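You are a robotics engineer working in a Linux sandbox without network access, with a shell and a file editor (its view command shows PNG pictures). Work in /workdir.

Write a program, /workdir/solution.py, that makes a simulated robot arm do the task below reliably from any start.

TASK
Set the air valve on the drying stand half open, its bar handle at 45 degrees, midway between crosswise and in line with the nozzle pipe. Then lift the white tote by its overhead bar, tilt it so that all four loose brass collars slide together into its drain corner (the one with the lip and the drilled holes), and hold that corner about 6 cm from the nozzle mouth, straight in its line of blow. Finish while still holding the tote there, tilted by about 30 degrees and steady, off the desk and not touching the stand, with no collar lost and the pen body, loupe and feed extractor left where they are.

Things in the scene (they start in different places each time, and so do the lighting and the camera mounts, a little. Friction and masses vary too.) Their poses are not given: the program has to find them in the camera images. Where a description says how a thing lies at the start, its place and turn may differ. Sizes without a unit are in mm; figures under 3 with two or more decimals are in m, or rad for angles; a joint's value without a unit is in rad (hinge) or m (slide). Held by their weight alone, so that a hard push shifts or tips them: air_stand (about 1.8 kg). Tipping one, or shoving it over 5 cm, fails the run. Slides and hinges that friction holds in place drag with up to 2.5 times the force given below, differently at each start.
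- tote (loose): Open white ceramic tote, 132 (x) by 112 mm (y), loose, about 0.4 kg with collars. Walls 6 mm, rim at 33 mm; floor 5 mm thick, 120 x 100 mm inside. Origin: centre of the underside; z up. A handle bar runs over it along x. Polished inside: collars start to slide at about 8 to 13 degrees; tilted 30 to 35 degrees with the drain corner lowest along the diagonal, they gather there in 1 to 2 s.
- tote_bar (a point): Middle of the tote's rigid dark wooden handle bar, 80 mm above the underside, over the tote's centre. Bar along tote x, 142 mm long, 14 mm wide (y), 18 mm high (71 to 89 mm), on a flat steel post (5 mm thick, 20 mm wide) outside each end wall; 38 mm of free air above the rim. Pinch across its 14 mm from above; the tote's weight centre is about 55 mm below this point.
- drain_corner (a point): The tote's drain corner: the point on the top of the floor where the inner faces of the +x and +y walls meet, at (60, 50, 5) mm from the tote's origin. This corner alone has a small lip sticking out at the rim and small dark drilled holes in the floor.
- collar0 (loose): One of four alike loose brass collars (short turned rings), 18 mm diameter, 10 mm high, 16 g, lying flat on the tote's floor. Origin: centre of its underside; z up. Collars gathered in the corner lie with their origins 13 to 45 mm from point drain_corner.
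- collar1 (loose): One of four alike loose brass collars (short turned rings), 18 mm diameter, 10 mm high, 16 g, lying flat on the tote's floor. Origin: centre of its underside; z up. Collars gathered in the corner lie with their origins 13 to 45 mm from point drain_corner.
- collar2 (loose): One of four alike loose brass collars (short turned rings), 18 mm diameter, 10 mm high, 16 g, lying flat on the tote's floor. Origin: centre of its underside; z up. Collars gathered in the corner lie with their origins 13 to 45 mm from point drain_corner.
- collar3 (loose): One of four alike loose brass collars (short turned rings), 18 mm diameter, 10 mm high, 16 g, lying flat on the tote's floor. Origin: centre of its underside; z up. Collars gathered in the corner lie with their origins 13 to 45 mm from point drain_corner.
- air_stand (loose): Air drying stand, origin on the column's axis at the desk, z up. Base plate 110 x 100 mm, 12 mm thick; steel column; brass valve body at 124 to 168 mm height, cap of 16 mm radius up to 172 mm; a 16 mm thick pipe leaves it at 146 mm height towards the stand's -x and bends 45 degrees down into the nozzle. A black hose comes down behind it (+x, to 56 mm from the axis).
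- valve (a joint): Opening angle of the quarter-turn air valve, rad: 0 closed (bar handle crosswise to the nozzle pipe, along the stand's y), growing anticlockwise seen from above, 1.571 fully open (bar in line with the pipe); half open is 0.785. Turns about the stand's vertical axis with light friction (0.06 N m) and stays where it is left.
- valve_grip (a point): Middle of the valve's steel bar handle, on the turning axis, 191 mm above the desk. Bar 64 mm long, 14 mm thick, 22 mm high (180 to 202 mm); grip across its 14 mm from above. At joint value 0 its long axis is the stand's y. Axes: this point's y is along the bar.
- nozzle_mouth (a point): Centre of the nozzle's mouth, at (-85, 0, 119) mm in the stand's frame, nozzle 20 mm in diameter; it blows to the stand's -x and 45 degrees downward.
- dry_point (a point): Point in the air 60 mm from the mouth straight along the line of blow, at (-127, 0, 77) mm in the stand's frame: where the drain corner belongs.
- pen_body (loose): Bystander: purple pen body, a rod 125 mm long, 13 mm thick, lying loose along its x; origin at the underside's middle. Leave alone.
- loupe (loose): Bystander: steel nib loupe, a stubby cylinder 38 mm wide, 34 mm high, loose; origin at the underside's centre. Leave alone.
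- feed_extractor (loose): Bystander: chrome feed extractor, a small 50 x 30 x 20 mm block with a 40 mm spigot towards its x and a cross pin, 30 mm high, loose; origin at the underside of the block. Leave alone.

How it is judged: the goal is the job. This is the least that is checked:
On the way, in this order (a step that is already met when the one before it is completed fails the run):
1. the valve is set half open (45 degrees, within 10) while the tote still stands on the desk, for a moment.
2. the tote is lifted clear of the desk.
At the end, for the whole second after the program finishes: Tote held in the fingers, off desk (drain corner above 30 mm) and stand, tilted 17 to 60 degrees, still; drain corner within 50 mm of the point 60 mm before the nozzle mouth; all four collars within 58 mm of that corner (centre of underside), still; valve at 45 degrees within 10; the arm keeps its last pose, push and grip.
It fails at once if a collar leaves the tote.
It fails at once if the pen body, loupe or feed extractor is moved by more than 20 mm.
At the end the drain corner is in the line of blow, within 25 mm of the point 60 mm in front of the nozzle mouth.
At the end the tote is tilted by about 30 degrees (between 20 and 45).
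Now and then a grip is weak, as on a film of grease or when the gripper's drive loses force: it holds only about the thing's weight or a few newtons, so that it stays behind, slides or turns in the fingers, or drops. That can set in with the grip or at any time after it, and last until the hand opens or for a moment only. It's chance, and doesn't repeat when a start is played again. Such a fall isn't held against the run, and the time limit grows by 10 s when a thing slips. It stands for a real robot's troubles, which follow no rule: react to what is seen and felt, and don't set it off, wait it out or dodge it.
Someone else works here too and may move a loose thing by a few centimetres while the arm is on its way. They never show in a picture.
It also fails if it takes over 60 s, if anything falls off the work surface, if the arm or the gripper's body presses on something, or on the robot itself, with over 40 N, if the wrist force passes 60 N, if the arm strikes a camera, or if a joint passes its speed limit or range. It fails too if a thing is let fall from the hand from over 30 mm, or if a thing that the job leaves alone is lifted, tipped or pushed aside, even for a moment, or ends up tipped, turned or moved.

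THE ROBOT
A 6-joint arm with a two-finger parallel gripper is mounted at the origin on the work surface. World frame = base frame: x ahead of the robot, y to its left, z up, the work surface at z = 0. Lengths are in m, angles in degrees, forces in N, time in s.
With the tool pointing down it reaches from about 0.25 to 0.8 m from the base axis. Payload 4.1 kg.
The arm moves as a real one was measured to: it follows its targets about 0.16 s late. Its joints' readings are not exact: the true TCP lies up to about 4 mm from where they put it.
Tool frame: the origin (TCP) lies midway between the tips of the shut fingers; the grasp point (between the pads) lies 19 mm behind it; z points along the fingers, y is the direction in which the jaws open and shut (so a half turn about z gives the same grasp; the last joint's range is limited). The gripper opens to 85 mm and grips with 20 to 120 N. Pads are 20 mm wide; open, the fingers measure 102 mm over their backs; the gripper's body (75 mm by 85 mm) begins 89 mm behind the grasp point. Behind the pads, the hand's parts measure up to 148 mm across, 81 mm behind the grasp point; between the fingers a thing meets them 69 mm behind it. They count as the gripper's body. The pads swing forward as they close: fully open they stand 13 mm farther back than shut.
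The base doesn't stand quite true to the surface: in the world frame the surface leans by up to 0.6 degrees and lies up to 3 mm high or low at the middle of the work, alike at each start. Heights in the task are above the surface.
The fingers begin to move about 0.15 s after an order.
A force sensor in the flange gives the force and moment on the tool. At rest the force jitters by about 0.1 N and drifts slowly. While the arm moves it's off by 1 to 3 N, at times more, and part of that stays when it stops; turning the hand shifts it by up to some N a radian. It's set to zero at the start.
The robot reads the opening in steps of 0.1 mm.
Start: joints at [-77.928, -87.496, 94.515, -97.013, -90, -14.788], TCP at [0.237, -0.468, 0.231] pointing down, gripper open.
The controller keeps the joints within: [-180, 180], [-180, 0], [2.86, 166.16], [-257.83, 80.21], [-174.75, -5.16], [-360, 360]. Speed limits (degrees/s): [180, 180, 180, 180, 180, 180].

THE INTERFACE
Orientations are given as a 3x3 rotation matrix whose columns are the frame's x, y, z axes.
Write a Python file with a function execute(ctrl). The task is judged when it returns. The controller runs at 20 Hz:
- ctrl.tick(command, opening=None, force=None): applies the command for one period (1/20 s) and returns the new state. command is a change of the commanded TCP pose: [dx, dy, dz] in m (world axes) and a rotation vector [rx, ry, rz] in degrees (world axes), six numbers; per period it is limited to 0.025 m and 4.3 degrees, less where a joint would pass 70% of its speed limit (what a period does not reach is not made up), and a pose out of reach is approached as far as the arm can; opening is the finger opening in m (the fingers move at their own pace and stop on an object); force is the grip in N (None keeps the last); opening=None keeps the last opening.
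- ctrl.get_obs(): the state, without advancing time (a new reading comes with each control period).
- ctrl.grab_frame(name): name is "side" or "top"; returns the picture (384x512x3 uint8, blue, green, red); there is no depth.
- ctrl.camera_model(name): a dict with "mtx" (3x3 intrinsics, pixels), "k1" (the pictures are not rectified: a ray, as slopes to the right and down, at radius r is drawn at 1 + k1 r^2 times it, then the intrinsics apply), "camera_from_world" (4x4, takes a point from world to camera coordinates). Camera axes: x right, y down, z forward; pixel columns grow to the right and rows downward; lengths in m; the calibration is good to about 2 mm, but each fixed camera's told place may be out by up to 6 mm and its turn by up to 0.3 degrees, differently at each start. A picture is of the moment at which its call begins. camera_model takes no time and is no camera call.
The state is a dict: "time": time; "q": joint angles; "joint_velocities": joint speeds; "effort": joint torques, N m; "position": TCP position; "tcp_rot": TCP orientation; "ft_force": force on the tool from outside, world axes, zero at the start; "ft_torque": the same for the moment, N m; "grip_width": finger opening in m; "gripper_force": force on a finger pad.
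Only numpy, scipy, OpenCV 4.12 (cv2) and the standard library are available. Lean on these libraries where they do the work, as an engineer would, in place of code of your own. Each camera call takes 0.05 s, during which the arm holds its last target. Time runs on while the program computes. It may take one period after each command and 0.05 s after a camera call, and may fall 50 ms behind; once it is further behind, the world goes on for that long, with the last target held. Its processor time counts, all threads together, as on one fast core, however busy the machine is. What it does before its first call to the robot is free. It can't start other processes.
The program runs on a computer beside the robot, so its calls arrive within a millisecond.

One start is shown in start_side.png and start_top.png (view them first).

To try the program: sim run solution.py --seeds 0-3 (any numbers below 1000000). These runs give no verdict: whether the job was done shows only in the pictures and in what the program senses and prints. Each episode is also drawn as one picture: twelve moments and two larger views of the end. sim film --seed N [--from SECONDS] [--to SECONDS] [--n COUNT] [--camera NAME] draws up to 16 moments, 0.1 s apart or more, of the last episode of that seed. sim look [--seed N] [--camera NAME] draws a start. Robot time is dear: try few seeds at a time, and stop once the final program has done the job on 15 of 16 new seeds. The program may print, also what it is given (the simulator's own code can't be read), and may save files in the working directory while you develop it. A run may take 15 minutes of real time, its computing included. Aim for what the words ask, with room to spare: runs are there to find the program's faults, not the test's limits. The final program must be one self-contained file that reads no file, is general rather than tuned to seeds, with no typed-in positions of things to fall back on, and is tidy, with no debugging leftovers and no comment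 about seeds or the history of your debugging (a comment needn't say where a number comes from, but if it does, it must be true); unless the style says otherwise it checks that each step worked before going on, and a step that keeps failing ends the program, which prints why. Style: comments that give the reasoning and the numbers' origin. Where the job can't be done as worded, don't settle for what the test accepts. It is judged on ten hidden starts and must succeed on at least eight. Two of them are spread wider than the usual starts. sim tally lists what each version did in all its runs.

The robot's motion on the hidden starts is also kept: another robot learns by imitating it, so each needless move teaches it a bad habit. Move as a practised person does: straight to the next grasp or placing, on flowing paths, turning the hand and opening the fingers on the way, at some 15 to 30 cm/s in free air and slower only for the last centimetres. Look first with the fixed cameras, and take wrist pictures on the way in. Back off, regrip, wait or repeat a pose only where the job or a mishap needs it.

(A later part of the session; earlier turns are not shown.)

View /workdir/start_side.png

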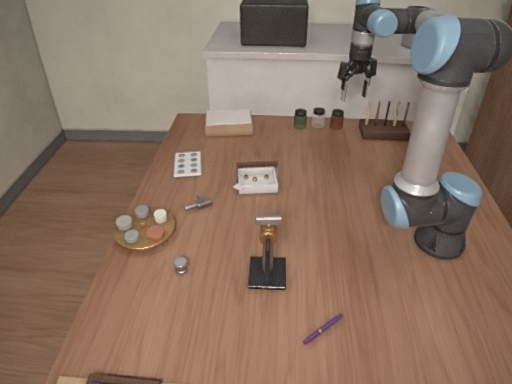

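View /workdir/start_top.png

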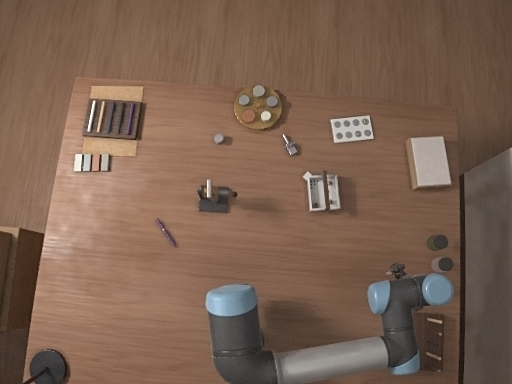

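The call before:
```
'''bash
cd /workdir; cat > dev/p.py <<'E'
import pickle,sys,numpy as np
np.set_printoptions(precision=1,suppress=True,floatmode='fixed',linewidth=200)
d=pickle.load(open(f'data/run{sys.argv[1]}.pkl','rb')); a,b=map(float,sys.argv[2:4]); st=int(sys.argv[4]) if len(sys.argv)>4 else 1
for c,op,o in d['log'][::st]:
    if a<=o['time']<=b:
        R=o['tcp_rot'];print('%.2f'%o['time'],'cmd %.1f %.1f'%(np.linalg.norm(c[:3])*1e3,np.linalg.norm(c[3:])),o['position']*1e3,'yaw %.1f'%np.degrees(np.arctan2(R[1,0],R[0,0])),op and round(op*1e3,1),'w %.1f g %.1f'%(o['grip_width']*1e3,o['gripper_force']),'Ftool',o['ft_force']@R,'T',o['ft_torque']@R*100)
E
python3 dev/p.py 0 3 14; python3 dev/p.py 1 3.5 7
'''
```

```text
3.00 cmd 0.1 0.0 [680.8  72.5 252.0] yaw -1.3 60.0 w 60.0 g 0.0 Ftool [-5.8  2.9 -0.2] T [  2.7 -10.0  -5.0]
3.05 cmd 0.3 0.0 [683.2  75.7 252.0] yaw -1.3 60.0 w 60.0 g 0.0 Ftool [-5.2  2.2 -0.4] T [  1.2 -10.3  -4.5]
3.10 cmd 1.5 0.0 [684.6  77.6 252.0] yaw -1.4 60.0 w 60.0 g 0.0 Ftool [-5.3  1.4 -0.0] T [ -3.7 -14.6  -5.7]
3.15 cmd 3.3 0.1 [685.5  78.8 251.9] yaw -1.4 60.0 w 60.0 g 0.0 Ftool [-5.8  2.6  0.6] T [-10.0 -19.2  -5.4]
3.25 cmd 10.5 0.3 [687.6  81.4 252.0] yaw -1.5 60.0 w 60.0 g 0.0 Ftool [-6.2  3.0 -0.2] T [-14.1 -24.2  -5.0]
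3.30 cmd 4.7 0.1 [689.5  83.6 252.0] yaw -1.6 60.0 w 60.0 g 0.0 Ftool [-6.4  3.4  0.4] T [-18.2 -25.8  -5.5]
3.35 cmd 6.0 0.2 [692.3  87.2 251.9] yaw -1.8 60.0 w 60.0 g 0.0 Ftool [-6.2  3.5 -0.7] T [ -9.4 -18.8  -5.3]
3.40 cmd 7.8 0.2 [695.4  90.8 250.6] yaw -1.9 60.0 w 60.0 g 0.0 Ftool [-6.3  2.6 -1.4] T [ -5.4 -17.4  -5.3]
3.45 cmd 9.5 0.2 [698.1  94.1 247.6] yaw -2.0 60.0 w 60.0 g 0.0 Ftool [-6.1  2.1 -1.9] T [ -3.9 -16.6  -5.6]
3.50 cmd 9.2 0.2 [700.4  97.0 242.6] yaw -2.2 60.0 w 60.0 g 0.0 Ftool [-5.1  1.5 -0.2] T [ -3.4 -16.6  -5.6]
3.55 cmd 7.5 0.1 [702.3  99.3 235.9] yaw -2.4 60.0 w 60.0 g 0.0 Ftool [-5.1  2.8  0.4] T [ -3.4 -15.6  -5.6]
3.60 cmd 6.2 0.0 [703.6 101.0 228.2] yaw -2.6 60.0 w 60.0 g 0.0 Ftool [-6.3  2.0  1.2] T [ -5.1 -15.9  -4.2]
3.65 cmd 5.0 0.0 [704.5 102.2 220.7] yaw -2.7 60.0 w 60.0 g 0.0 Ftool [-6.2  2.0  0.8] T [ -2.8 -15.4  -4.8]
3.70 cmd 4.1 0.0 [705.1 103.0 213.8] yaw -2.8 60.0 w 60.0 g 0.0 Ftool [-5.6  2.5  0.0] T [ -5.4 -16.0  -4.6]
3.75 cmd 3.4 0.0 [705.4 103.5 207.8] yaw -2.9 60.0 w 60.0 g 0.0 Ftool [-5.6  2.0  0.8] T [ -6.4 -17.1  -5.3]
3.80 cmd 2.8 0.0 [705.7 103.9 202.7] yaw -2.9 60.0 w 60.0 g 0.0 Ftool [-5.3  2.5 -0.2] T [ -7.0 -16.9  -5.5]
3.85 cmd 2.2 0.0 [705.8 104.1 198.5] yaw -2.9 60.0 w 60.0 g 0.0 Ftool [-5.2  2.4 -0.0] T [ -7.6 -17.8  -4.9]
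3.90 cmd 1.9 0.0 [705.9 104.2 194.9] yaw -2.9 60.0 w 60.0 g 0.0 Ftool [-5.4  2.6  0.9] T [ -6.8 -17.1  -4.9]
3.95 cmd 1.5 0.0 [706.0 104.4 192.0] yaw -2.9 60.0 w 60.0 g 0.0 Ftool [-5.8  1.8  0.4] T [ -7.3 -18.1  -5.3]
4.00 cmd 1.2 0.0 [706.0 104.3 189.6] yaw -2.9 60.0 w 60.0 g 0.0 Ftool [-6.4  1.7  0.2] T [ -6.3 -18.1  -5.1]
4.05 cmd 1.0 0.0 [706.0 104.4 187.6] yaw -2.9 60.0 w 60.0 g 0.0 Ftool [-5.6  2.1  0.1] T [ -6.7 -17.6  -5.3]
4.10 cmd 0.3 0.0 [706.1 104.4 186.1] yaw -2.9 60.0 w 60.0 g 0.0 Ftool [-5.5  2.5  0.1] T [ -7.2 -17.7  -5.1]
4.15 cmd 0.0 0.0 [706.1 104.4 184.9] yaw -2.9 34.0 w 60.0 g 0.0 Ftool [-5.6  2.3  0.2] T [ -6.7 -17.0  -5.2]
4.20 cmd 0.0 0.0 [706.1 104.4 184.0] yaw -2.9 34.0 w 60.0 g 0.0 Ftool [-5.5  2.2 -0.2] T [ -7.2 -18.3  -5.5]
4.25 cmd 0.0 0.0 [706.1 104.4 183.5] yaw -2.9 34.0 w 60.0 g 0.0 Ftool [-5.4  2.3 -0.2] T [ -6.7 -16.3  -4.9]
4.30 cmd 0.0 0.0 [706.1 104.5 183.3] yaw -2.9 34.0 w 54.0 g 0.0 Ftool [-5.4  2.2  0.0] T [ -7.2 -16.4  -4.2]
4.35 cmd 0.0 0.0 [706.1 104.4 183.2] yaw -2.9 32.5 w 46.6 g 0.0 Ftool [-5.5  2.4  0.2] T [ -7.7 -17.5  -5.3]
4.40 cmd 0.0 0.0 [706.1 104.5 183.1] yaw -2.9 31.0 w 39.0 g 0.0 Ftool [-5.8  2.1  0.1] T [ -7.8 -17.0  -4.6]
4.45 cmd 0.0 0.0 [706.1 104.4 183.0] yaw -2.9 29.5 w 34.3 g 0.0 Ftool [-5.6  2.1  0.2] T [ -7.5 -17.5  -4.6]
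4.50 cmd 0.0 0.0 [706.1 104.4 183.0] yaw -2.9 28.0 w 32.5 g 0.0 Ftool [-5.5  2.2  0.1] T [ -8.0 -17.6  -4.9]
4.55 cmd 0.0 0.0 [706.1 104.4 183.0] yaw -2.9 26.5 w 31.0 g 0.0 Ftool [-5.5  2.1 -0.0] T [ -7.8 -17.2  -4.8]
4.60 cmd 0.0 0.0 [706.1 104.4 183.0] yaw -2.9 25.0 w 29.5 g 0.0 Ftool [-5.5  2.1  0.2] T [ -7.7 -17.5  -4.8]
4.65 cmd 0.0 0.0 [706.1 104.4 183.0] yaw -2.9 23.5 w 28.0 g 0.0 Ftool [-5.5  2.0  0.1] T [ -8.2 -17.6  -4.8]
4.70 cmd 0.0 0.0 [706.1 104.4 183.0] yaw -2.9 22.0 w 26.5 g 0.0 Ftool [-5.7  2.0  0.0] T [ -7.1 -17.3  -4.5]
4.75 cmd 0.0 0.0 [706.1 104.4 183.0] yaw -2.9 20.5 w 25.0 g 0.0 Ftool [-5.6  2.4 -0.1] T [ -7.3 -17.8  -4.8]
4.80 cmd 0.0 0.0 [706.1 104.4 183.0] yaw -2.9 19.0 w 23.5 g 0.0 Ftool [-5.5  2.1  0.2] T [ -7.5 -17.8  -4.5]
4.85 cmd 0.0 0.0 [706.1 104.4 183.0] yaw -2.9 17.5 w 22.0 g 0.0 Ftool [-5.6  2.4  0.2] T [ -7.8 -17.6  -4.6]
4.90 cmd 0.0 0.0 [706.1 104.1 183.1] yaw -3.0 16.0 w 20.5 g 1.5 Ftool [-6.1  5.4 -0.3] T [-101.4  -35.0   -7.5]
4.95 cmd 1.0 0.0 [706.1 103.8 183.1] yaw -3.0 14.5 w 19.0 g 1.2 Ftool [-6.0  4.2 -0.2] T [-78.9 -33.4  -7.0]
5.00 cmd 0.5 0.0 [706.1 103.6 183.1] yaw -3.0 13.0 w 17.5 g 1.1 Ftool [-6.1  4.0 -0.5] T [-67.3 -32.1  -7.2]
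5.05 cmd 0.4 0.0 [706.1 103.3 183.2] yaw -3.0 11.5 w 16.0 g 1.2 Ftool [-6.3  4.3 -0.8] T [-73.5 -33.6  -6.4]
5.10 cmd 0.5 0.0 [706.1 102.8 183.2] yaw -3.0 10.0 w 14.6 g 2.8 Ftool [-6.5  3.8 -1.6] T [-57.4 -35.6  -9.8]
5.15 cmd 0.3 0.0 [706.1 102.7 183.3] yaw -3.0 8.5 w 13.3 g 15.8 Ftool [-6.6  2.1 -2.1] T [ -2.9 -35.4 -17.3]
5.20 cmd 0.0 0.0 [706.1 102.7 183.4] yaw -2.9 0.0 w 12.2 g 32.1 Ftool [-6.5  0.2 -2.8] T [ 56.6 -36.4 -16.6]
5.25 cmd 0.0 0.0 [706.1 102.6 183.4] yaw -2.9 None w 11.7 g 39.9 Ftool [-6.3 -0.8 -3.3] T [ 94.1 -31.7 -14.9]
5.30 cmd 0.0 0.0 [706.1 102.5 183.4] yaw -2.9 None w 11.7 g 39.8 Ftool [-5.5 -1.5 -2.7] T [ 98.8 -14.5 -12.3]
5.35 cmd 0.0 0.0 [706.1 102.5 183.4] yaw -2.9 None w 11.7 g 39.8 Ftool [-5.6 -2.2 -3.2] T [114.3 -18.4 -10.0]
5.40 cmd 0.0 0.2 [706.1 102.5 183.4] yaw -2.9 None w 11.7 g 39.8 Ftool [-5.8 -2.2 -2.7] T [117.0 -17.0 -10.0]
5.45 cmd 0.0 0.6 [706.1 102.4 183.4] yaw -2.9 None w 11.7 g 39.7 Ftool [-5.7 -2.1 -3.0] T [120.1 -16.4  -7.3]
5.50 cmd 0.0 1.1 [706.1 102.4 183.4] yaw -2.7 None w 11.7 g 39.6 Ftool [-5.9 -2.0 -2.7] T [122.3 -16.9   2.1]
5.55 cmd 0.0 1.5 [706.1 102.3 183.4] yaw -2.2 None w 11.7 g 39.6 Ftool [-6.3 -0.7 -3.8] T [ 72.1 -38.0   7.7]
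5.60 cmd 0.0 1.8 [706.1 102.1 183.4] yaw -1.5 None w 11.7 g 39.6 Ftool [-6.7 -0.3 -3.3] T [ 65.2 -36.8   7.9]
5.65 cmd 0.0 2.1 [706.1 102.1 183.4] yaw -0.4 None w 11.7 g 39.6 Ftool [-6.9 -0.6 -3.5] T [ 68.3 -35.9   8.5]
5.70 cmd 0.0 2.4 [706.0 102.1 183.4] yaw 1.0 None w 11.7 g 39.6 Ftool [-6.5 -0.2 -3.4] T [ 66.7 -34.6   8.9]
5.75 cmd 0.0 2.6 [706.0 102.1 183.4] yaw 2.8 None w 11.7 g 39.6 Ftool [-6.4 -0.1 -3.5] T [ 67.7 -33.4   8.8]
5.80 cmd 0.0 2.7 [706.1 102.1 183.4] yaw 4.8 None w 11.7 g 39.6 Ftool [-6.4 -0.4 -3.3] T [ 66.9 -31.9   8.4]
5.85 cmd 0.0 2.8 [706.1 102.1 183.4] yaw 7.1 None w 11.7 g 39.6 Ftool [-6.6 -0.3 -2.9] T [ 66.5 -29.5   7.8]
5.90 cmd 0.0 2.8 [706.1 102.1 183.4] yaw 9.6 None w 11.7 g 39.6 Ftool [-7.3  0.5 -3.9] T [ 65.9 -28.8   7.9]
5.95 cmd 0.0 2.7 [706.1 102.1 183.3] yaw 12.2 None w 11.7 g 39.6 Ftool [-6.1 -0.5 -3.7] T [ 67.3 -25.7   8.3]
6.00 cmd 0.0 2.6 [706.0 102.1 183.4] yaw 14.8 None w 11.7 g 39.6 Ftool [-6.2 -1.3 -3.7] T [ 68.5 -23.4   7.1]
6.05 cmd 0.0 2.4 [706.1 102.1 183.4] yaw 17.5 None w 11.7 g 39.6 Ftool [-7.4 -1.0 -3.4] T [ 69.0 -21.9   7.8]
6.10 cmd 0.0 2.1 [706.1 102.1 183.4] yaw 20.0 None w 11.7 g 39.6 Ftool [-7.1 -1.7 -3.6] T [ 70.7 -19.6   7.5]
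6.15 cmd 0.0 1.8 [706.0 102.1 183.4] yaw 22.5 None w 11.7 g 39.6 Ftool [-7.7 -1.6 -3.7] T [ 72.4 -15.7   6.3]
6.20 cmd 0.0 1.5 [706.0 102.1 183.4] yaw 24.8 None w 11.7 g 39.6 Ftool [-7.8 -1.4 -3.6] T [ 72.9 -13.6   6.2]
6.25 cmd 0.0 1.1 [706.1 102.1 183.4] yaw 26.8 None w 11.7 g 39.6 Ftool [-8.5 -1.8 -3.4] T [ 75.7 -12.7   5.8]
6.30 cmd 0.0 0.6 [706.0 102.1 183.4] yaw 28.5 None w 11.7 g 39.6 Ftool [-8.8 -1.6 -3.4] T [ 77.1 -11.0   5.2]
6.35 cmd 0.0 0.2 [706.0 102.1 183.4] yaw 29.9 None w 11.7 g 39.6 Ftool [-8.1 -1.9 -3.7] T [77.4 -9.3  4.8]
6.40 cmd 0.0 0.0 [706.0 102.1 183.4] yaw 30.9 None w 11.7 g 39.6 Ftool [-8.2 -1.9 -3.0] T [77.2 -8.8  4.7]
6.45 cmd 0.0 0.0 [706.0 102.2 183.4] yaw 31.5 None w 11.7 g 39.6 Ftool [-8.0 -2.2 -3.2] T [78.3 -8.8  3.8]
6.50 cmd 0.0 0.0 [706.0 102.1 183.4] yaw 31.9 60.0 w 11.7 g 39.6 Ftool [-8.3 -2.2 -3.3] T [77.6 -8.7  4.5]
6.55 cmd 0.0 0.0 [706.0 102.1 183.4] yaw 32.2 60.0 w 11.7 g 39.6 Ftool [-8.4 -2.0 -3.2] T [78.2 -8.4  4.5]
6.60 cmd 0.0 0.0 [706.0 102.2 183.4] yaw 32.3 60.0 w 11.7 g 39.6 Ftool [-8.2 -2.0 -3.3] T [78.3 -8.5  3.9]
6.65 cmd 0.0 0.0 [705.9 102.0 183.0] yaw 32.4 60.0 w 17.7 g 0.0 Ftool [-8.9  0.7  0.3] T [ -3.5 -31.3  -8.4]
6.70 cmd 0.0 0.0 [706.0 101.8 183.1] yaw 32.4 60.0 w 25.2 g 0.0 Ftool [-8.6  0.4 -0.1] T [ -2.6 -28.4  -7.8]
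6.75 cmd 0.0 0.0 [706.0 101.8 183.0] yaw 32.4 60.0 w 32.6 g 0.0 Ftool [-8.5  0.3 -0.2] T [ -2.3 -28.5  -8.1]
6.80 cmd 1.7 0.0 [706.0 101.8 183.1] yaw 32.4 60.0 w 40.1 g 0.0 Ftool [-8.7  0.2 -0.1] T [ -1.6 -28.3  -8.1]
6.85 cmd 3.3 0.0 [705.9 101.8 183.2] yaw 32.4 60.0 w 47.6 g 0.0 Ftool [-8.4  0.6  0.1] T [ -1.5 -27.6  -8.3]
6.90 cmd 5.1 0.0 [705.9 101.7 184.3] yaw 32.4 60.0 w 55.1 g 0.0 Ftool [-9.2  0.3 -0.4] T [ -1.9 -28.4  -8.0]
6.95 cmd 6.8 0.0 [705.8 101.7 186.5] yaw 32.4 60.0 w 59.7 g 0.0 Ftool [-9.1  0.4  0.4] T [ -2.6 -28.7  -8.4]
7.00 cmd 8.6 0.0 [705.7 101.6 190.2] yaw 32.4 60.0 w 60.0 g 0.0 Ftool [-8.7  0.4  0.9] T [ -2.8 -27.5  -8.9]
7.05 cmd 10.3 0.0 [705.5 101.3 195.3] yaw 32.4 60.0 w 60.0 g 0.0 Ftool [-9.0  1.0  0.4] T [ -2.6 -26.3  -8.3]
7.10 cmd 10.6 0.0 [704.9 100.6 202.2] yaw 32.4 60.0 w 60.0 g 0.0 Ftool [-8.0  0.2  0.2] T [ -0.7 -23.5  -7.7]
7.15 cmd 8.9 0.0 [703.9  99.4 210.3] yaw 32.4 60.0 w 60.0 g 0.0 Ftool [-7.4  0.1 -0.9] T [ -1.7 -22.2  -8.6]
7.20 cmd 7.7 0.0 [702.1  97.3 218.8] yaw 32.4 60.0 w 60.0 g 0.0 Ftool [-8.5  0.1 -0.4] T [ -0.6 -19.3  -8.2]
7.25 cmd 7.8 0.0 [699.6  94.4 226.5] yaw 32.4 60.0 w 60.0 g 0.0 Ftool [-8.4 -0.2  0.4] T [ -1.9 -21.2  -8.2]
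7.30 cmd 9.2 0.2 [696.2  90.5 232.6] yaw 32.4 60.0 w 60.0 g 0.0 Ftool [-8.3  0.5 -0.3] T [ -2.0 -20.2  -8.4]
7.35 cmd 11.0 0.4 [691.9  85.7 236.7] yaw 32.4 60.0 w 60.0 g 0.0 Ftool [-7.3  0.9 -1.8] T [  0.3 -19.5  -7.8]
7.40 cmd 12.7 0.7 [686.8  79.9 238.6] yaw 32.3 60.0 w 60.0 g 0.0 Ftool [-8.0 -0.2 -2.2] T [ -0.5 -19.3  -8.4]
7.50 cmd 24.9 2.0 [675.0  66.7 237.4] yaw 31.6 60.0 w 60.0 g 0.0 Ftool [-8.3  0.2 -0.9] T [ -2.4 -23.0  -9.0]
7.60 cmd 24.9 2.6 [662.2  52.3 231.1] yaw 30.3 60.0 w 60.0 g 0.0 Ftool [-8.2  0.5  0.6] T [ -4.4 -25.8  -7.9]
7.65 cmd 20.1 2.3 [655.3  44.3 226.5] yaw 29.4 60.0 w 60.0 g 0.0 Ftool [-8.3  0.1 -0.9] T [ 4.8 -5.7 -8.0]
7.70 cmd 14.0 1.8 [646.4  34.2 219.8] yaw 27.9 60.0 w 60.0 g 0.0 Ftool [-7.8 -0.2  0.6] T [ -1.6 -21.6  -7.7]
7.75 cmd 14.0 1.9 [636.7  23.3 211.9] yaw 26.2 60.0 w 60.0 g 0.0 Ftool [-9.7  0.3 -0.7] T [ -8.0 -30.9  -7.4]
7.85 cmd 24.9 3.3 [619.8   4.9 197.5] yaw 22.8 60.0 w 60.0 g 0.0 Ftool [-7.3  1.4 -0.0] T [ -6.1 -29.9  -7.3]
7.90 cmd 17.1 2.3 [612.9  -2.9 191.3] yaw 21.3 60.0 w 60.0 g 0.0 Ftool [-6.0 -0.9 -2.2] T [ 5.3 -8.3 -7.1]
7.95 cmd 14.0 1.8 [604.3 -12.6 183.8] yaw 19.3 60.0 w 60.0 g 0.0 Ftool [-7.8  0.4 -1.1] T [ -2.9 -21.3  -7.0]
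8.00 cmd 14.0 1.7 [595.2 -22.6 175.8] yaw 17.3 60.0 w 60.0 g 0.0 Ftool [-9.0  1.6  0.3] T [ -6.5 -26.5  -6.8]
8.05 cmd 14.0 1.5 [586.2 -32.6 168.5] yaw 15.4 60.0 w 60.0 g 0.0 Ftool [-7.8  0.7  1.5] T [ -7.0 -24.5  -6.9]
8.10 cmd 14.0 1.4 [577.4 -42.3 161.8] yaw 13.6 60.0 w 60.0 g 0.0 Ftool [-7.0  1.6 -0.5] T [ -6.1 -23.2  -5.9]
8.20 cmd 24.9 1.9 [561.1 -60.0 151.0] yaw 10.6 60.0 w 60.0 g 0.0 Ftool [-7.9  0.6  0.2] T [ -4.0 -21.7  -6.1]
8.25 cmd 11.1 0.6 [553.7 -68.2 147.3] yaw 9.4 60.0 w 60.0 g 0.0 Ftool [-5.5  2.0  0.1] T [ 3.1 -8.6 -5.8]
8.30 cmd 9.0 0.4 [545.0 -78.0 144.0] yaw 8.3 60.0 w 60.0 g 0.0 Ftool [-6.1  2.8  0.3] T [-10.3 -26.3  -6.2]
8.35 cmd 8.8 0.2 [536.6 -87.2 141.2] yaw 7.4 60.0 w 60.0 g 0.0 Ftool [-8.6  3.8 -0.9] T [-14.3 -29.9  -5.3]
8.40 cmd 9.8 0.1 [529.4 -95.2 138.4] yaw 6.7 60.0 w 60.0 g 0.0 Ftool [-7.2  2.8 -1.8] T [-13.2 -29.6  -5.0]
8.45 cmd 11.3 0.0 [ 523.3 -102.1  134.4] yaw 6.2 60.0 w 60.0 g 0.0 Ftool [-8.3  2.4 -1.4] T [-12.0 -28.4  -5.4]
8.50 cmd 10.3 0.0 [ 518.2 -107.9  128.6] yaw 5.9 60.0 w 60.0 g 0.0 Ftool [-7.0  2.1 -1.0] T [-12.6 -27.7  -5.4]
8.55 cmd 8.6 0.0 [ 514.0 -112.5  121.1] yaw 5.7 60.0 w 60.0 g 0.0 Ftool [-6.8  3.1 -0.2] T [-13.9 -29.2  -5.8]
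8.60 cmd 7.0 0.0 [ 510.7 -116.0  112.7] yaw 5.6 60.0 w 60.0 g 0.0 Ftool [-6.6  3.3  0.6] T [-14.8 -27.6  -5.4]
8.65 cmd 5.7 0.0 [ 508.2 -118.5  104.3] yaw 5.6 60.0 w 60.0 g 0.0 Ftool [-7.2  4.5  1.3] T [-11.4 -26.3  -6.0]
8.70 cmd 4.7 0.0 [ 506.6 -120.1   96.8] yaw 5.5 60.0 w 60.0 g 0.0 Ftool [-7.0  3.1 -0.2] T [-10.2 -25.5  -5.8]
8.75 cmd 3.8 0.0 [ 505.4 -121.2   90.1] yaw 5.5 60.0 w 60.0 g 0.0 Ftool [-5.6  1.9  0.1] T [-10.0 -23.0  -5.4]
8.80 cmd 3.2 0.0 [ 504.7 -121.9   84.4] yaw 5.5 60.0 w 60.0 g 0.0 Ftool [-6.0  1.9  0.7] T [ -8.2 -23.1  -6.1]
8.85 cmd 2.5 0.0 [ 504.2 -122.4   79.6] yaw 5.5 60.0 w 60.0 g 0.0 Ftool [-7.2  1.6  1.0] T [ -8.0 -22.1  -6.2]
8.90 cmd 2.1 0.0 [ 503.9 -122.7   75.5] yaw 5.5 60.0 w 60.0 g 0.0 Ftool [-6.7  2.7  0.5] T [ -8.2 -22.2  -6.1]
8.95 cmd 1.7 0.0 [ 503.7 -122.9   72.3] yaw 5.5 60.0 w 60.0 g 0.0 Ftool [-7.9  2.6  0.4] T [ -8.4 -22.7  -5.6]
9.00 cmd 1.4 0.0 [ 503.6 -122.9   69.5] yaw 5.5 60.0 w 60.0 g 0.0 Ftool [-6.8  2.6 -0.4] T [ -7.8 -21.8  -6.2]
9.05 cmd 1.1 0.0 [ 503.5 -123.0   67.3] yaw 5.5 60.0 w 60.0 g 0.0 Ftool [-7.2  2.5  0.1] T [ -7.7 -22.1  -5.2]
9.10 cmd 1.0 0.0 [ 503.5 -123.1   65.5] yaw 5.5 60.0 w 60.0 g 0.0 Ftool [-6.9  2.0  0.1] T [ -7.8 -21.6  -5.2]
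9.15 cmd 0.3 0.0 [ 503.5 -123.1   64.0] yaw 5.5 60.0 w 60.0 g 0.0 Ftool [-6.2  2.0 -0.1] T [ -6.2 -21.3  -5.9]
9.20 cmd 0.0 0.0 [ 503.4 -123.1   62.8] yaw 5.5 34.0 w 60.0 g 0.0 Ftool [-6.4  2.4  0.1] T [ -7.3 -20.5  -6.2]
9.25 cmd 0.0 0.0 [ 503.4 -123.1   62.0] yaw 5.5 34.0 w 60.0 g 0.0 Ftool [-6.6  2.0 -0.3] T [ -6.8 -20.9  -5.9]
9.30 cmd 0.0 0.0 [ 503.4 -123.1   61.6] yaw 5.5 34.0 w 60.0 g 0.0 Ftool [-6.5  2.1 -0.2] T [ -7.0 -20.8  -5.3]
9.35 cmd 0.0 0.0 [ 503.4 -123.1   61.3] yaw 5.5 34.0 w 54.0 g 0.0 Ftool [-6.2  2.1 -0.1] T [ -7.4 -20.0  -5.4]
9.40 cmd 0.0 0.0 [ 503.4 -123.2   61.2] yaw 5.5 32.5 w 46.6 g 0.0 Ftool [-6.3  2.0 -0.2] T [ -7.0 -20.1  -5.7]
9.45 cmd 0.0 0.0 [ 503.5 -123.2   61.1] yaw 5.5 31.0 w 39.0 g 0.0 Ftool [-6.4  2.0 -0.0] T [ -7.6 -21.2  -6.3]
9.50 cmd 0.0 0.0 [ 503.4 -123.2   61.1] yaw 5.5 29.5 w 34.3 g 0.0 Ftool [-6.6  2.0 -0.0] T [ -7.0 -20.6  -5.7]
9.55 cmd 0.0 0.0 [ 503.4 -123.1   61.0] yaw 5.5 28.0 w 32.5 g 0.0 Ftool [-6.4  2.0 -0.2] T [ -6.8 -20.7  -5.4]
9.60 cmd 0.0 0.0 [ 503.5 -123.1   61.0] yaw 5.5 26.5 w 31.0 g 0.0 Ftool [-6.4  2.1 -0.3] T [ -7.6 -20.7  -5.5]
9.65 cmd 0.0 0.0 [ 503.5 -123.1   61.1] yaw 5.5 25.0 w 29.5 g 0.0 Ftool [-6.5  2.2 -0.3] T [ -7.3 -20.9  -5.8]
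9.70 cmd 0.0 0.0 [ 503.5 -123.1   61.0] yaw 5.5 23.5 w 28.0 g 0.0 Ftool [-6.5  2.1 -0.3] T [ -7.2 -20.7  -5.2]
9.75 cmd 0.0 0.0 [ 503.4 -123.1   61.0] yaw 5.5 22.0 w 26.5 g 0.0 Ftool [-6.6  2.2 -0.2] T [ -7.4 -20.7  -6.2]
9.80 cmd 0.0 0.0 [ 503.4 -123.1   61.0] yaw 5.5 20.5 w 25.0 g 0.0 Ftool [-6.4  1.9 -0.0] T [ -7.2 -20.9  -5.7]
9.85 cmd 0.0 0.0 [ 503.5 -123.1   61.0] yaw 5.5 19.0 w 23.5 g 0.0 Ftool [-6.3  2.0 -0.3] T [ -7.3 -20.7  -6.0]
9.90 cmd 0.0 0.0 [ 503.4 -123.1   61.0] yaw 5.5 17.5 w 22.0 g 0.0 Ftool [-6.5  1.9 -0.1] T [ -6.7 -21.1  -5.6]
9.95 cmd 0.0 0.0 [ 503.5 -123.2   61.0] yaw 5.5 16.0 w 20.5 g 0.0 Ftool [-6.4  2.0 -0.3] T [ -6.7 -20.6  -5.5]
10.00 cmd 0.0 0.0 [ 503.4 -123.2   61.0] yaw 5.5 14.5 w 19.0 g 0.0 Ftool [-6.3  2.2 -0.2] T [ -7.5 -21.3  -5.4]
10.05 cmd 0.0 0.0 [ 503.5 -123.2   61.0] yaw 5.5 13.0 w 17.5 g 0.4 Ftool [-6.5  2.8 -0.1] T [-29.7 -20.9  -4.6]
< truncated lines 138-139 >
10.20 cmd 0.0 0.0 [ 503.5 -123.3   61.2] yaw 5.5 8.5 w 13.3 g 14.7 Ftool [-7.0  2.1 -1.8] T [ -9.3 -36.5  -5.4]
10.25 cmd 0.0 0.0 [ 503.6 -123.3   61.3] yaw 5.5 7.0 w 12.2 g 37.0 Ftool [-7.8  1.6 -4.2] T [  5.3 -58.7  -5.5]
10.30 cmd 0.0 0.0 [ 503.6 -123.3   61.3] yaw 5.5 0.0 w 11.3 g 58.8 Ftool [-8.0  1.5 -5.7] T [ 15.3 -70.7  -5.2]
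10.35 cmd 0.0 0.0 [ 503.6 -123.3   61.4] yaw 5.5 None w 10.2 g 80.4 Ftool [-8.4  1.2 -6.9] T [ 23.3 -79.5  -5.1]
10.40 cmd 0.0 0.0 [ 503.7 -123.4   61.5] yaw 5.5 None w 9.8 g 89.8 Ftool [-8.2  1.1 -7.4] T [ 21.4 -73.5  -4.7]
10.45 cmd 0.0 0.0 [ 503.7 -123.4   61.5] yaw 5.5 None w 9.8 g 89.8 Ftool [-8.2  1.1 -7.3] T [ 21.3 -74.2  -4.7]
10.50 cmd 1.7 0.0 [ 503.7 -123.4   61.5] yaw 5.5 None w 9.8 g 89.8 Ftool [-7.6  1.3 -6.5] T [ 14.7 -60.4  -4.8]
10.55 cmd 3.3 0.0 [ 503.6 -123.3   61.6] yaw 5.5 None w 9.8 g 88.7 Ftool [-6.0  2.4  2.8] T [-18.2 -15.5  -7.5]
10.60 cmd 5.0 0.0 [ 503.2 -123.1   62.2] yaw 5.5 None w 9.8 g 88.6 Ftool [-6.2  2.2  4.2] T [ -4.8 -24.8  -5.3]
10.65 cmd 6.8 0.0 [ 503.1 -123.0   64.3] yaw 5.5 None w 9.8 g 88.6 Ftool [-6.1  2.5  4.2] T [ -6.9 -20.7  -5.2]
10.70 cmd 8.5 0.0 [ 503.3 -122.9   67.9] yaw 5.5 None w 9.8 g 88.6 Ftool [-5.8  2.5  3.8] T [ -6.6 -22.4  -5.9]
10.75 cmd 9.9 0.0 [ 503.5 -122.9   73.0] yaw 5.5 None w 9.8 g 88.6 Ftool [-7.2  3.0  4.1] T [ -7.1 -24.9  -6.5]
10.80 cmd 10.0 0.0 [ 504.2 -122.9   79.7] yaw 5.5 None w 9.8 g 88.6 Ftool [-8.1  3.3  4.5] T [ -7.2 -26.0  -5.3]
10.85 cmd 10.0 0.0 [ 505.3 -122.9   87.7] yaw 5.5 None w 9.8 g 88.6 Ftool [-7.7  2.9  5.2] T [ -6.7 -27.4  -5.9]
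10.90 cmd 10.0 0.6 [ 507.0 -122.9   96.5] yaw 5.5 None w 9.8 g 88.6 Ftool [-6.2  3.0  4.4] T [ -8.5 -27.9  -5.7]
10.95 cmd 10.0 1.2 [ 509.3 -122.6  105.6] yaw 5.6 None w 9.8 g 88.6 Ftool [-6.1  3.2  4.0] T [ -8.1 -29.9  -4.8]
11.00 cmd 10.0 1.8 [ 512.3 -122.5  114.8] yaw 5.9 None w 9.8 g 88.6 Ftool [-7.2  2.7  4.4] T [ -9.0 -33.2  -5.6]
11.05 cmd 10.0 2.3 [ 516.2 -122.2  123.7] yaw 6.5 None w 9.8 g 88.6 Ftool [-5.8  2.1  3.5] T [ -7.3 -33.0  -5.5]
11.10 cmd 9.2 2.5 [ 521.0 -121.8  132.1] yaw 7.4 None w 9.8 g 88.6 Ftool [-7.7  3.6  4.1] T [ -3.8 -31.2  -5.7]
11.15 cmd 8.3 2.5 [ 526.8 -121.2  139.8] yaw 8.6 None w 9.8 g 88.6 Ftool [-8.4  1.8  4.2] T [  2.3 -22.8  -5.5]
11.20 cmd 7.8 2.5 [ 533.2 -120.6  146.3] yaw 10.0 None w 9.8 g 88.6 Ftool [-8.5  0.3  4.2] T [  8.9 -15.1  -6.3]
11.25 cmd 7.4 2.5 [ 540.0 -119.8  151.6] yaw 11.6 None w 9.8 g 88.6 Ftool [-7.0  1.0  3.0] T [16.2 -8.2 -5.8]
11.35 cmd 12.3 4.3 [ 552.8 -118.0  158.4] yaw 14.5 None w 9.2 g 92.0 Ftool [-7.9  1.2  3.7] T [34.1  9.2 -6.9]
11.40 cmd 9.1 3.2 [ 558.5 -117.5  160.4] yaw 15.8 None w 9.2 g 92.0 Ftool [-8.7  2.0  5.4] T [ 34.1 -15.9  -5.2]
11.45 cmd 7.1 2.5 [ 565.7 -116.9  161.9] yaw 17.5 None w 9.2 g 92.0 Ftool [-7.9  1.7  6.3] T [37.6  6.1 -6.4]
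11.50 cmd 7.3 2.5 [ 573.5 -116.0  162.9] yaw 19.3 None w 9.2 g 92.1 Ftool [-7.1  0.8  7.3] T [44.5 22.3 -5.9]
11.55 cmd 7.6 2.5 [ 581.2 -115.0  163.5] yaw 21.0 None w 9.2 g 92.0 Ftool [-7.9  0.5  5.5] T [51.4 27.9 -7.1]
11.60 cmd 8.0 2.5 [ 588.7 -113.8  163.7] yaw 22.6 None w 9.2 g 92.1 Ftool [-8.3  0.2  5.2] T [57.1 31.2 -6.4]
11.65 cmd 8.7 2.5 [ 596.2 -112.5  163.9] yaw 24.2 None w 9.2 g 92.1 Ftool [-7.6  1.1  4.2] T [61.5 36.3 -5.9]
11.70 cmd 9.7 2.5 [ 603.9 -110.9  164.0] yaw 25.7 None w 9.2 g 92.1 Ftool [-9.1  0.7  5.5] T [65.6 39.5 -6.4]
11.75 cmd 10.0 2.1 [ 612.1 -108.8  164.1] yaw 27.2 None w 9.2 g 92.1 Ftool [-8.5  1.4  6.1] T [70.1 44.7 -6.3]
11.80 cmd 10.0 1.6 [ 620.5 -106.0  164.1] yaw 28.7 None w 9.2 g 92.1 Ftool [-8.4 -0.2  5.6] T [66.5 55.7 -6.5]
11.85 cmd 8.9 0.9 [ 629.1 -102.3  164.1] yaw 29.9 None w 9.2 g 92.1 Ftool [-8.6  0.0  5.9] T [73.9 76.5 -7.0]
11.90 cmd 7.3 0.3 [637.5 -97.8 164.1] yaw 31.0 None w 9.2 g 92.1 Ftool [-6.9  0.3  6.6] T [75.2 76.9 -7.0]
11.95 cmd 6.0 0.0 [644.9 -92.7 164.0] yaw 31.8 None w 9.2 g 92.1 Ftool [-5.3  0.7  6.8] T [77.5 90.8 -7.1]
12.00 cmd 4.9 0.0 [651.2 -87.5 163.9] yaw 32.3 None w 9.2 g 92.1 Ftool [-6.6 -0.3  7.2] T [81.7 92.1 -6.8]
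12.05 cmd 4.0 0.0 [656.2 -82.6 164.0] yaw 32.6 None w 9.2 g 92.1 Ftool [-6.3 -1.7  6.8] T [86.9 91.8 -7.0]
12.10 cmd 3.3 0.0 [660.1 -78.0 164.0] yaw 32.8 None w 9.2 g 92.1 Ftool [-6.7 -1.3  6.6] T [88.1 90.6 -7.5]
12.15 cmd 2.7 0.0 [663.0 -74.0 164.0] yaw 32.9 None w 9.2 g 92.1 Ftool [-6.3 -0.5  6.3] T [89.1 89.4 -6.2]
12.20 cmd 2.2 0.0 [665.2 -70.4 164.2] yaw 33.0 None w 9.2 g 92.1 Ftool [-7.6 -0.5  5.6] T [89.8 86.3 -7.4]
12.25 cmd 1.8 0.0 [666.7 -67.3 164.1] yaw 33.0 None w 9.2 g 92.1 Ftool [-6.9 -1.9  5.7] T [92.7 84.9 -6.7]
12.30 cmd 1.5 0.0 [667.9 -64.7 164.1] yaw 33.0 None w 9.2 g 92.1 Ftool [-7.3 -1.8  6.3] T [92.4 83.7 -5.9]
12.35 cmd 1.2 0.0 [668.8 -62.6 164.1] yaw 33.0 None w 9.2 g 92.1 Ftool [-6.9 -1.4  6.0] T [92.5 82.5 -7.8]
12.40 cmd 0.8 0.0 [669.4 -60.8 164.1] yaw 33.0 None w 9.2 g 92.1 Ftool [-7.7 -2.0  6.5] T [92.8 81.4 -6.2]
12.45 cmd 0.0 0.0 [669.8 -59.2 164.1] yaw 33.0 None w 9.2 g 92.1 Ftool [-7.9 -1.6  5.9] T [92.9 83.5 -7.3]
12.50 cmd 0.0 0.0 [670.1 -58.2 164.1] yaw 33.0 None w 9.2 g 92.1 Ftool [-7.0 -1.4  5.9] T [92.8 84.2 -7.1]
12.55 cmd 0.0 0.0 [670.3 -57.6 164.1] yaw 33.0 None w 9.2 g 92.1 Ftool [-7.3 -1.3  5.8] T [92.6 82.3 -5.7]
12.60 cmd 0.0 0.0 [670.4 -57.2 164.1] yaw 33.0 None w 9.2 g 92.1 Ftool [-7.1 -1.1  5.9] T [92.4 81.2 -7.2]
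12.65 cmd 0.0 0.0 [670.5 -57.0 164.1] yaw 33.0 None w 9.2 g 92.1 Ftool [-7.3 -1.1  6.1] T [90.2 80.5 -6.3]
12.70 cmd 0.0 0.0 [670.5 -56.9 164.2] yaw 33.0 None w 9.2 g 92.1 Ftool [-7.3 -1.2  6.3] T [90.4 79.7 -5.7]
12.75 cmd 0.0 0.0 [670.5 -56.9 164.1] yaw 33.0 None w 9.2 g 92.1 Ftool [-7.6 -1.2  6.2] T [90.5 79.4 -6.4]
12.80 cmd 0.0 0.0 [670.5 -56.9 164.2] yaw 33.0 None w 9.2 g 92.1 Ftool [-7.3 -1.2  6.0] T [90.5 80.7 -7.5]
12.95 cmd 0.0 0.0 [670.5 -56.8 164.1] yaw 33.0 None w 9.2 g 92.1 Ftool [-7.4 -1.2  6.3] T [89.7 79.8 -7.3]
13.00 cmd 0.0 0.0 [670.5 -56.8 164.1] yaw 33.0 None w 9.2 g 92.1 Ftool [-7.3 -1.1  6.3] T [90.1 79.7 -5.2]
13.05 cmd 0.0 0.0 [670.5 -56.9 164.2] yaw 33.0 None w 9.2 g 92.1 Ftool [-7.4 -1.1  6.2] T [89.2 79.9 -6.7]
13.10 cmd 0.0 0.0 [670.5 -56.8 164.2] yaw 33.0 None w 9.2 g 92.1 Ftool [-7.2 -1.2  6.3] T [89.9 80.0 -7.4]
13.15 cmd 0.0 0.0 [670.5 -56.8 164.1] yaw 33.0 None w 9.2 g 92.1 Ftool [-7.3 -1.0  6.2] T [90.4 79.8 -5.8]
13.20 cmd 0.0 0.0 [670.5 -56.8 164.1] yaw 33.0 None w 9.2 g 92.1 Ftool [-7.3 -1.1  6.1] T [90.1 80.1 -6.7]
13.25 cmd 0.0 0.0 [670.5 -56.9 164.1] yaw 33.0 None w 9.2 g 92.1 Ftool [-7.4 -1.0  6.1] T [90.4 80.5 -7.3]
13.30 cmd 0.0 0.0 [670.5 -56.8 164.2] yaw 33.0 None w 9.2 g 92.1 Ftool [-7.4 -1.1  6.6] T [89.9 79.1 -5.9]
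13.35 cmd 0.0 0.0 [670.5 -56.8 164.2] yaw 33.0 None w 9.2 g 92.1 Ftool [-7.4 -1.0  6.1] T [89.4 79.8 -6.7]
13.40 cmd 0.0 0.0 [670.5 -56.8 164.1] yaw 33.0 None w 9.2 g 92.1 Ftool [-7.5 -1.1  6.2] T [90.4 79.8 -7.0]
13.45 cmd 0.0 0.0 [670.5 -56.8 164.1] yaw 33.0 None w 9.2 g 92.1 Ftool [-7.5 -1.2  6.1] T [90.3 79.1 -5.4]
13.50 cmd 0.0 0.0 [670.5 -56.8 164.1] yaw 33.0 None w 9.2 g 92.1 Ftool [-7.4 -1.1  6.2] T [90.0 79.9 -6.9]
13.55 cmd 0.0 0.0 [670.5 -56.8 164.1] yaw 33.0 None w 9.2 g 92.1 Ftool [-7.4 -1.1  6.2] T [90.3 79.7 -7.4]
13.60 cmd 0.0 0.0 [670.5 -56.8 164.1] yaw 33.0 None w 9.2 g 92.1 Ftool [-7.6 -1.1  6.2] T [90.0 79.5 -5.6]
13.65 cmd 0.0 0.0 [670.5 -56.8 164.1] yaw 33.0 None w 9.2 g 92.1 Ftool [-7.3 -1.3  6.2] T [89.8 79.9 -6.4]
13.70 cmd 0.0 0.0 [670.5 -56.8 164.1] yaw 33.0 None w 9.2 g 92.1 Ftool [-7.3 -1.1  6.2] T [89.4 80.3 -6.9]
3.50 cmd 2.7 0.0 [589.3 229.7 201.6] yaw -133.2 60.0 w 60.0 g 0.0 Ftool [3.0 3.7 0.8] T [-0.6 -2.6  3.5]
3.55 cmd 2.2 0.0 [589.5 230.2 197.5] yaw -133.2 60.0 w 60.0 g 0.0 Ftool [2.7 3.6 0.7] T [-1.0 -0.5  3.9]
3.60 cmd 1.8 0.0 [589.7 230.5 194.1] yaw -133.2 60.0 w 60.0 g 0.0 Ftool [3.1 3.1 1.1] T [-0.5 -0.3  3.0]
3.65 cmd 1.5 0.0 [589.8 230.7 191.3] yaw -133.2 60.0 w 60.0 g 0.0 Ftool [3.1 3.3 0.9] T [-0.7 -0.3  4.0]
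3.70 cmd 1.2 0.0 [589.9 230.8 189.0] yaw -133.2 60.0 w 60.0 g 0.0 Ftool [3.3 3.2 0.8] T [-0.4 -0.8  3.7]
3.75 cmd 0.8 0.0 [589.9 230.9 187.1] yaw -133.2 60.0 w 60.0 g 0.0 Ftool [2.3 2.8 0.3] T [-0.0 -0.7  3.8]
3.80 cmd 0.0 0.0 [590.0 230.9 185.6] yaw -133.2 34.0 w 60.0 g 0.0 Ftool [2.7 3.1 0.1] T [-0.6 -0.0  4.8]
3.85 cmd 0.0 0.0 [589.9 231.0 184.4] yaw -133.2 34.0 w 60.0 g 0.0 Ftool [2.7 3.4 0.4] T [-0.5  0.8  3.8]
3.90 cmd 0.0 0.0 [589.9 231.0 183.8] yaw -133.2 34.0 w 60.0 g 0.0 Ftool [ 3.3  3.7 -0.1] T [-0.0  0.9  4.3]
3.95 cmd 0.0 0.0 [589.9 231.0 183.4] yaw -133.2 34.0 w 54.0 g 0.0 Ftool [3.2 3.3 0.2] T [-0.6  0.4  3.5]
4.00 cmd 0.0 0.0 [590.0 231.0 183.2] yaw -133.2 32.5 w 46.6 g 0.0 Ftool [ 3.0  3.4 -0.1] T [-0.4 -0.1  3.6]
4.05 cmd 0.0 0.0 [590.0 231.0 183.2] yaw -133.2 31.0 w 39.0 g 0.0 Ftool [ 3.1  3.6 -0.1] T [-1.0  0.8  3.7]
4.10 cmd 0.0 0.0 [590.0 231.0 183.1] yaw -133.2 29.5 w 34.3 g 0.0 Ftool [3.2 3.5 0.0] T [-1.1  0.3  4.7]
4.15 cmd 0.0 0.0 [590.0 231.0 183.0] yaw -133.2 28.0 w 32.5 g 0.0 Ftool [ 3.0  3.3 -0.2] T [-0.8  0.9  3.6]
4.20 cmd 0.0 0.0 [590.0 231.0 183.1] yaw -133.2 26.5 w 31.0 g 0.0 Ftool [ 3.1  3.4 -0.2] T [-0.9  0.6  3.5]
4.25 cmd 0.0 0.0 [590.0 231.0 183.0] yaw -133.2 25.0 w 29.5 g 0.0 Ftool [ 3.1  3.4 -0.1] T [-0.3  0.8  4.5]
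4.30 cmd 0.0 0.0 [590.0 231.0 183.0] yaw -133.2 23.5 w 28.0 g 0.0 Ftool [ 3.1  3.6 -0.2] T [-0.8  0.1  4.3]
4.35 cmd 0.0 0.0 [590.1 231.0 183.1] yaw -133.2 22.0 w 26.5 g 0.8 Ftool [ 3.0  1.9 -0.0] T [48.4 -2.1  6.4]
4.40 cmd 0.2 0.0 [590.3 230.7 183.1] yaw -133.2 20.5 w 25.0 g 1.4 Ftool [ 2.9  1.0 -0.5] T [75.3 -9.6  6.2]
4.45 cmd 0.6 0.0 [590.4 230.6 183.2] yaw -133.2 19.0 w 23.5 g 1.1 Ftool [ 3.3  1.5 -1.0] T [60.9 -5.9  6.0]
4.50 cmd 0.4 0.0 [590.6 230.5 183.2] yaw -133.2 17.5 w 22.0 g 1.2 Ftool [ 3.0  1.4 -1.8] T [63.6 -2.7  5.9]
4.55 cmd 0.4 0.0 [590.8 230.3 183.3] yaw -133.2 16.0 w 20.5 g 1.3 Ftool [ 2.9  1.1 -2.0] T [71.2 -3.3  5.9]
4.60 cmd 0.6 0.0 [591.1 230.1 183.3] yaw -133.2 14.5 w 19.0 g 1.4 Ftool [ 2.9  0.6 -2.4] T [77.9 -3.0  5.5]
4.65 cmd 0.8 0.0 [591.4 229.7 183.4] yaw -133.2 13.0 w 17.5 g 1.3 Ftool [ 3.2  0.4 -2.5] T [76.0 -4.4  6.4]
4.70 cmd 0.8 0.0 [591.8 229.4 183.4] yaw -133.2 11.5 w 16.0 g 1.1 Ftool [ 3.2  0.9 -2.0] T [67.3 -4.1  5.8]
4.75 cmd 0.6 0.0 [592.2 229.0 183.4] yaw -133.2 10.0 w 14.6 g 1.0 Ftool [ 2.5  1.5 -2.2] T [59.0 -4.4  5.9]
4.80 cmd 0.4 0.0 [592.5 228.7 183.4] yaw -133.2 8.5 w 13.3 g 13.0 Ftool [ 4.1  5.2 -5.6] T [-55.8  41.1  10.5]
4.85 cmd 0.5 0.0 [592.7 228.6 183.5] yaw -133.2 7.0 w 12.2 g 32.5 Ftool [ 5.1  8.4 -7.9] T [-159.5   71.7    9.6]
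4.90 cmd 0.0 0.0 [592.8 228.5 183.6] yaw -133.2 0.0 w 11.7 g 40.5 Ftool [ 5.2  8.5 -8.0] T [-157.1   63.3    3.9]
4.95 cmd 0.0 0.0 [592.9 228.5 183.6] yaw -133.2 None w 11.7 g 40.4 Ftool [ 5.4  8.5 -7.7] T [-160.0   64.6    4.3]
5.00 cmd 0.0 0.0 [592.9 228.5 183.5] yaw -133.2 None w 11.7 g 40.4 Ftool [ 5.5  8.5 -7.6] T [-160.4   64.6    4.5]
5.05 cmd 0.0 0.0 [592.9 228.5 183.6] yaw -133.2 None w 11.7 g 40.4 Ftool [ 5.3  8.7 -7.6] T [-159.8   64.7    3.8]
5.10 cmd 0.0 0.3 [592.9 228.5 183.6] yaw -133.2 None w 11.7 g 40.4 Ftool [ 5.1  8.8 -7.3] T [-159.8   63.4    5.0]
5.15 cmd 0.0 0.8 [593.0 228.4 183.6] yaw -133.1 None w 11.7 g 40.4 Ftool [ 5.0  8.1 -7.6] T [-145.9   57.8    9.5]
5.20 cmd 0.0 1.3 [593.0 228.5 183.6] yaw -132.9 None w 11.7 g 40.4 Ftool [ 4.7  7.9 -7.1] T [-133.3   51.3   10.8]
5.25 cmd 0.0 1.7 [593.0 228.4 183.5] yaw -132.4 None w 11.7 g 40.4 Ftool [ 4.5  8.2 -6.4] T [-135.6   51.5   11.3]
5.30 cmd 0.0 2.0 [593.0 228.4 183.6] yaw -131.5 None w 11.7 g 40.4 Ftool [ 5.0  7.7 -7.2] T [-133.9   48.2   11.4]
5.35 cmd 0.0 2.3 [593.0 228.4 183.5] yaw -130.2 None w 11.7 g 40.4 Ftool [ 5.1  7.3 -7.0] T [-132.7   45.0   11.8]
5.40 cmd 0.0 2.4 [593.1 228.4 183.6] yaw -128.6 None w 11.7 g 40.4 Ftool [ 4.7  7.4 -6.5] T [-130.3   39.7   11.5]
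5.45 cmd 0.0 2.4 [593.1 228.4 183.6] yaw -126.7 None w 11.7 g 40.4 Ftool [ 3.8  7.2 -6.5] T [-126.9   32.9   11.6]
5.50 cmd 0.0 2.3 [593.1 228.4 183.6] yaw -124.6 None w 11.7 g 40.4 Ftool [ 3.9  7.0 -6.7] T [-122.8   27.4   12.1]
5.55 cmd 0.0 2.0 [593.1 228.3 183.6] yaw -122.4 None w 11.7 g 40.4 Ftool [ 2.8  6.3 -7.0] T [-118.8   20.8   11.9]
5.60 cmd 0.0 1.7 [593.1 228.4 183.6] yaw -120.2 None w 11.7 g 40.3 Ftool [ 2.2  7.4 -6.1] T [-114.3   14.1   12.5]
5.65 cmd 0.0 1.3 [593.1 228.3 183.6] yaw -118.2 None w 11.7 g 40.3 Ftool [ 2.0  6.2 -5.7] T [-109.8    8.6   11.8]
5.70 cmd 0.0 0.8 [593.1 228.4 183.5] yaw -116.3 None w 11.7 g 40.3 Ftool [ 2.5  6.5 -5.9] T [-105.6    4.7   11.5]
5.75 cmd 0.0 0.3 [593.1 228.3 183.6] yaw -114.8 None w 11.7 g 40.3 Ftool [ 0.9  6.4 -6.2] T [-102.8    0.4   10.9]
5.80 cmd 0.0 0.0 [593.2 228.3 183.6] yaw -113.7 None w 11.7 g 40.3 Ftool [ 1.7  5.9 -6.2] T [-99.2  -2.9  10.3]
5.85 cmd 0.0 0.0 [593.2 228.3 183.6] yaw -112.9 None w 11.7 g 40.3 Ftool [ 1.6  6.1 -6.2] T [-97.5  -4.3  10.2]
5.90 cmd 0.0 0.0 [593.2 228.3 183.5] yaw -112.5 60.0 w 11.7 g 40.3 Ftool [ 1.4  6.3 -6.2] T [-97.4  -5.0  10.7]
5.95 cmd 0.0 0.0 [593.2 228.3 183.6] yaw -112.2 60.0 w 11.7 g 40.3 Ftool [ 1.4  6.4 -6.0] T [-97.5  -6.0  10.4]
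6.00 cmd 0.0 0.0 [593.2 228.3 183.5] yaw -112.0 60.0 w 11.7 g 40.3 Ftool [ 1.9  6.5 -6.4] T [-96.5  -6.7  11.3]
6.05 cmd 0.0 0.0 [593.1 228.2 183.2] yaw -112.0 60.0 w 17.7 g 0.0 Ftool [ 1.8  2.6 -0.2] T [1.1 2.1 3.2]
6.10 cmd 0.0 0.0 [593.2 228.1 183.1] yaw -111.9 60.0 w 25.2 g 0.0 Ftool [ 1.5  2.9 -0.3] T [0.5 0.1 3.8]
6.15 cmd 0.0 0.0 [593.2 228.0 183.0] yaw -111.9 60.0 w 32.6 g 0.0 Ftool [ 1.6  2.9 -0.1] T [-0.3  0.5  3.8]
6.20 cmd 1.7 0.0 [593.2 228.0 183.0] yaw -111.9 60.0 w 40.1 g 0.0 Ftool [ 1.5  3.0 -0.1] T [ 0.1 -0.2  3.9]
6.25 cmd 3.3 0.0 [593.1 228.0 183.3] yaw -111.9 60.0 w 47.6 g 0.0 Ftool [ 1.3  3.1 -0.0] T [-0.2 -0.3  4.0]
6.30 cmd 5.1 0.0 [593.1 228.0 184.3] yaw -111.9 60.0 w 55.2 g 0.0 Ftool [1.6 2.8 0.9] T [-0.5  0.1  4.8]
6.35 cmd 6.8 0.0 [593.0 228.0 186.5] yaw -111.9 60.0 w 59.8 g 0.0 Ftool [2.0 3.1 1.3] T [-0.6 -1.5  3.1]
6.40 cmd 8.6 0.0 [593.1 227.8 190.2] yaw -111.9 60.0 w 60.0 g 0.0 Ftool [0.7 3.1 0.5] T [ 0.1 -2.0  3.4]
6.45 cmd 10.3 0.0 [593.0 227.4 195.3] yaw -111.9 60.0 w 60.0 g 0.0 Ftool [1.4 2.2 1.6] T [-0.3 -3.0  3.6]
6.50 cmd 10.6 0.0 [593.0 226.5 202.2] yaw -111.9 60.0 w 60.0 g 0.0 Ftool [1.8 2.3 1.5] T [-1.8 -5.7  3.2]
6.55 cmd 8.9 0.0 [593.1 224.9 210.3] yaw -111.9 60.0 w 60.0 g 0.0 Ftool [ 0.0  3.6 -0.3] T [-2.6 -8.0  3.6]
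6.60 cmd 7.7 0.0 [593.0 222.1 218.9] yaw -111.9 60.0 w 60.0 g 0.0 Ftool [0.9 3.1 0.6] T [-1.6 -8.5  3.8]
6.65 cmd 7.8 0.0 [593.0 218.2 226.5] yaw -111.9 60.0 w 60.0 g 0.0 Ftool [ 1.8  2.7 -0.6] T [-2.0 -8.1  3.4]
6.70 cmd 9.2 0.0 [592.7 213.0 232.6] yaw -111.9 60.0 w 60.0 g 0.0 Ftool [ 3.4  3.6 -1.5] T [-2.3 -8.7  3.5]
6.75 cmd 11.0 0.0 [592.4 206.6 236.7] yaw -111.9 60.0 w 60.0 g 0.0 Ftool [ 0.7  2.5 -1.3] T [-3.5 -9.5  3.7]
6.80 cmd 12.7 0.0 [592.0 198.7 238.7] yaw -111.9 60.0 w 60.0 g 0.0 Ftool [0.4 3.9 0.9] T [ -3.1 -10.1   2.2]
6.90 cmd 24.9 1.0 [591.0 180.8 238.9] yaw -111.9 60.0 w 60.0 g 0.0 Ftool [1.2 2.7 0.4] T [-1.4 -4.7  3.9]
7.00 cmd 24.9 2.0 [590.0 160.5 236.0] yaw -112.4 60.0 w 60.0 g 0.0 Ftool [1.8 3.1 0.2] T [ 0.7 -2.1  3.3]
```

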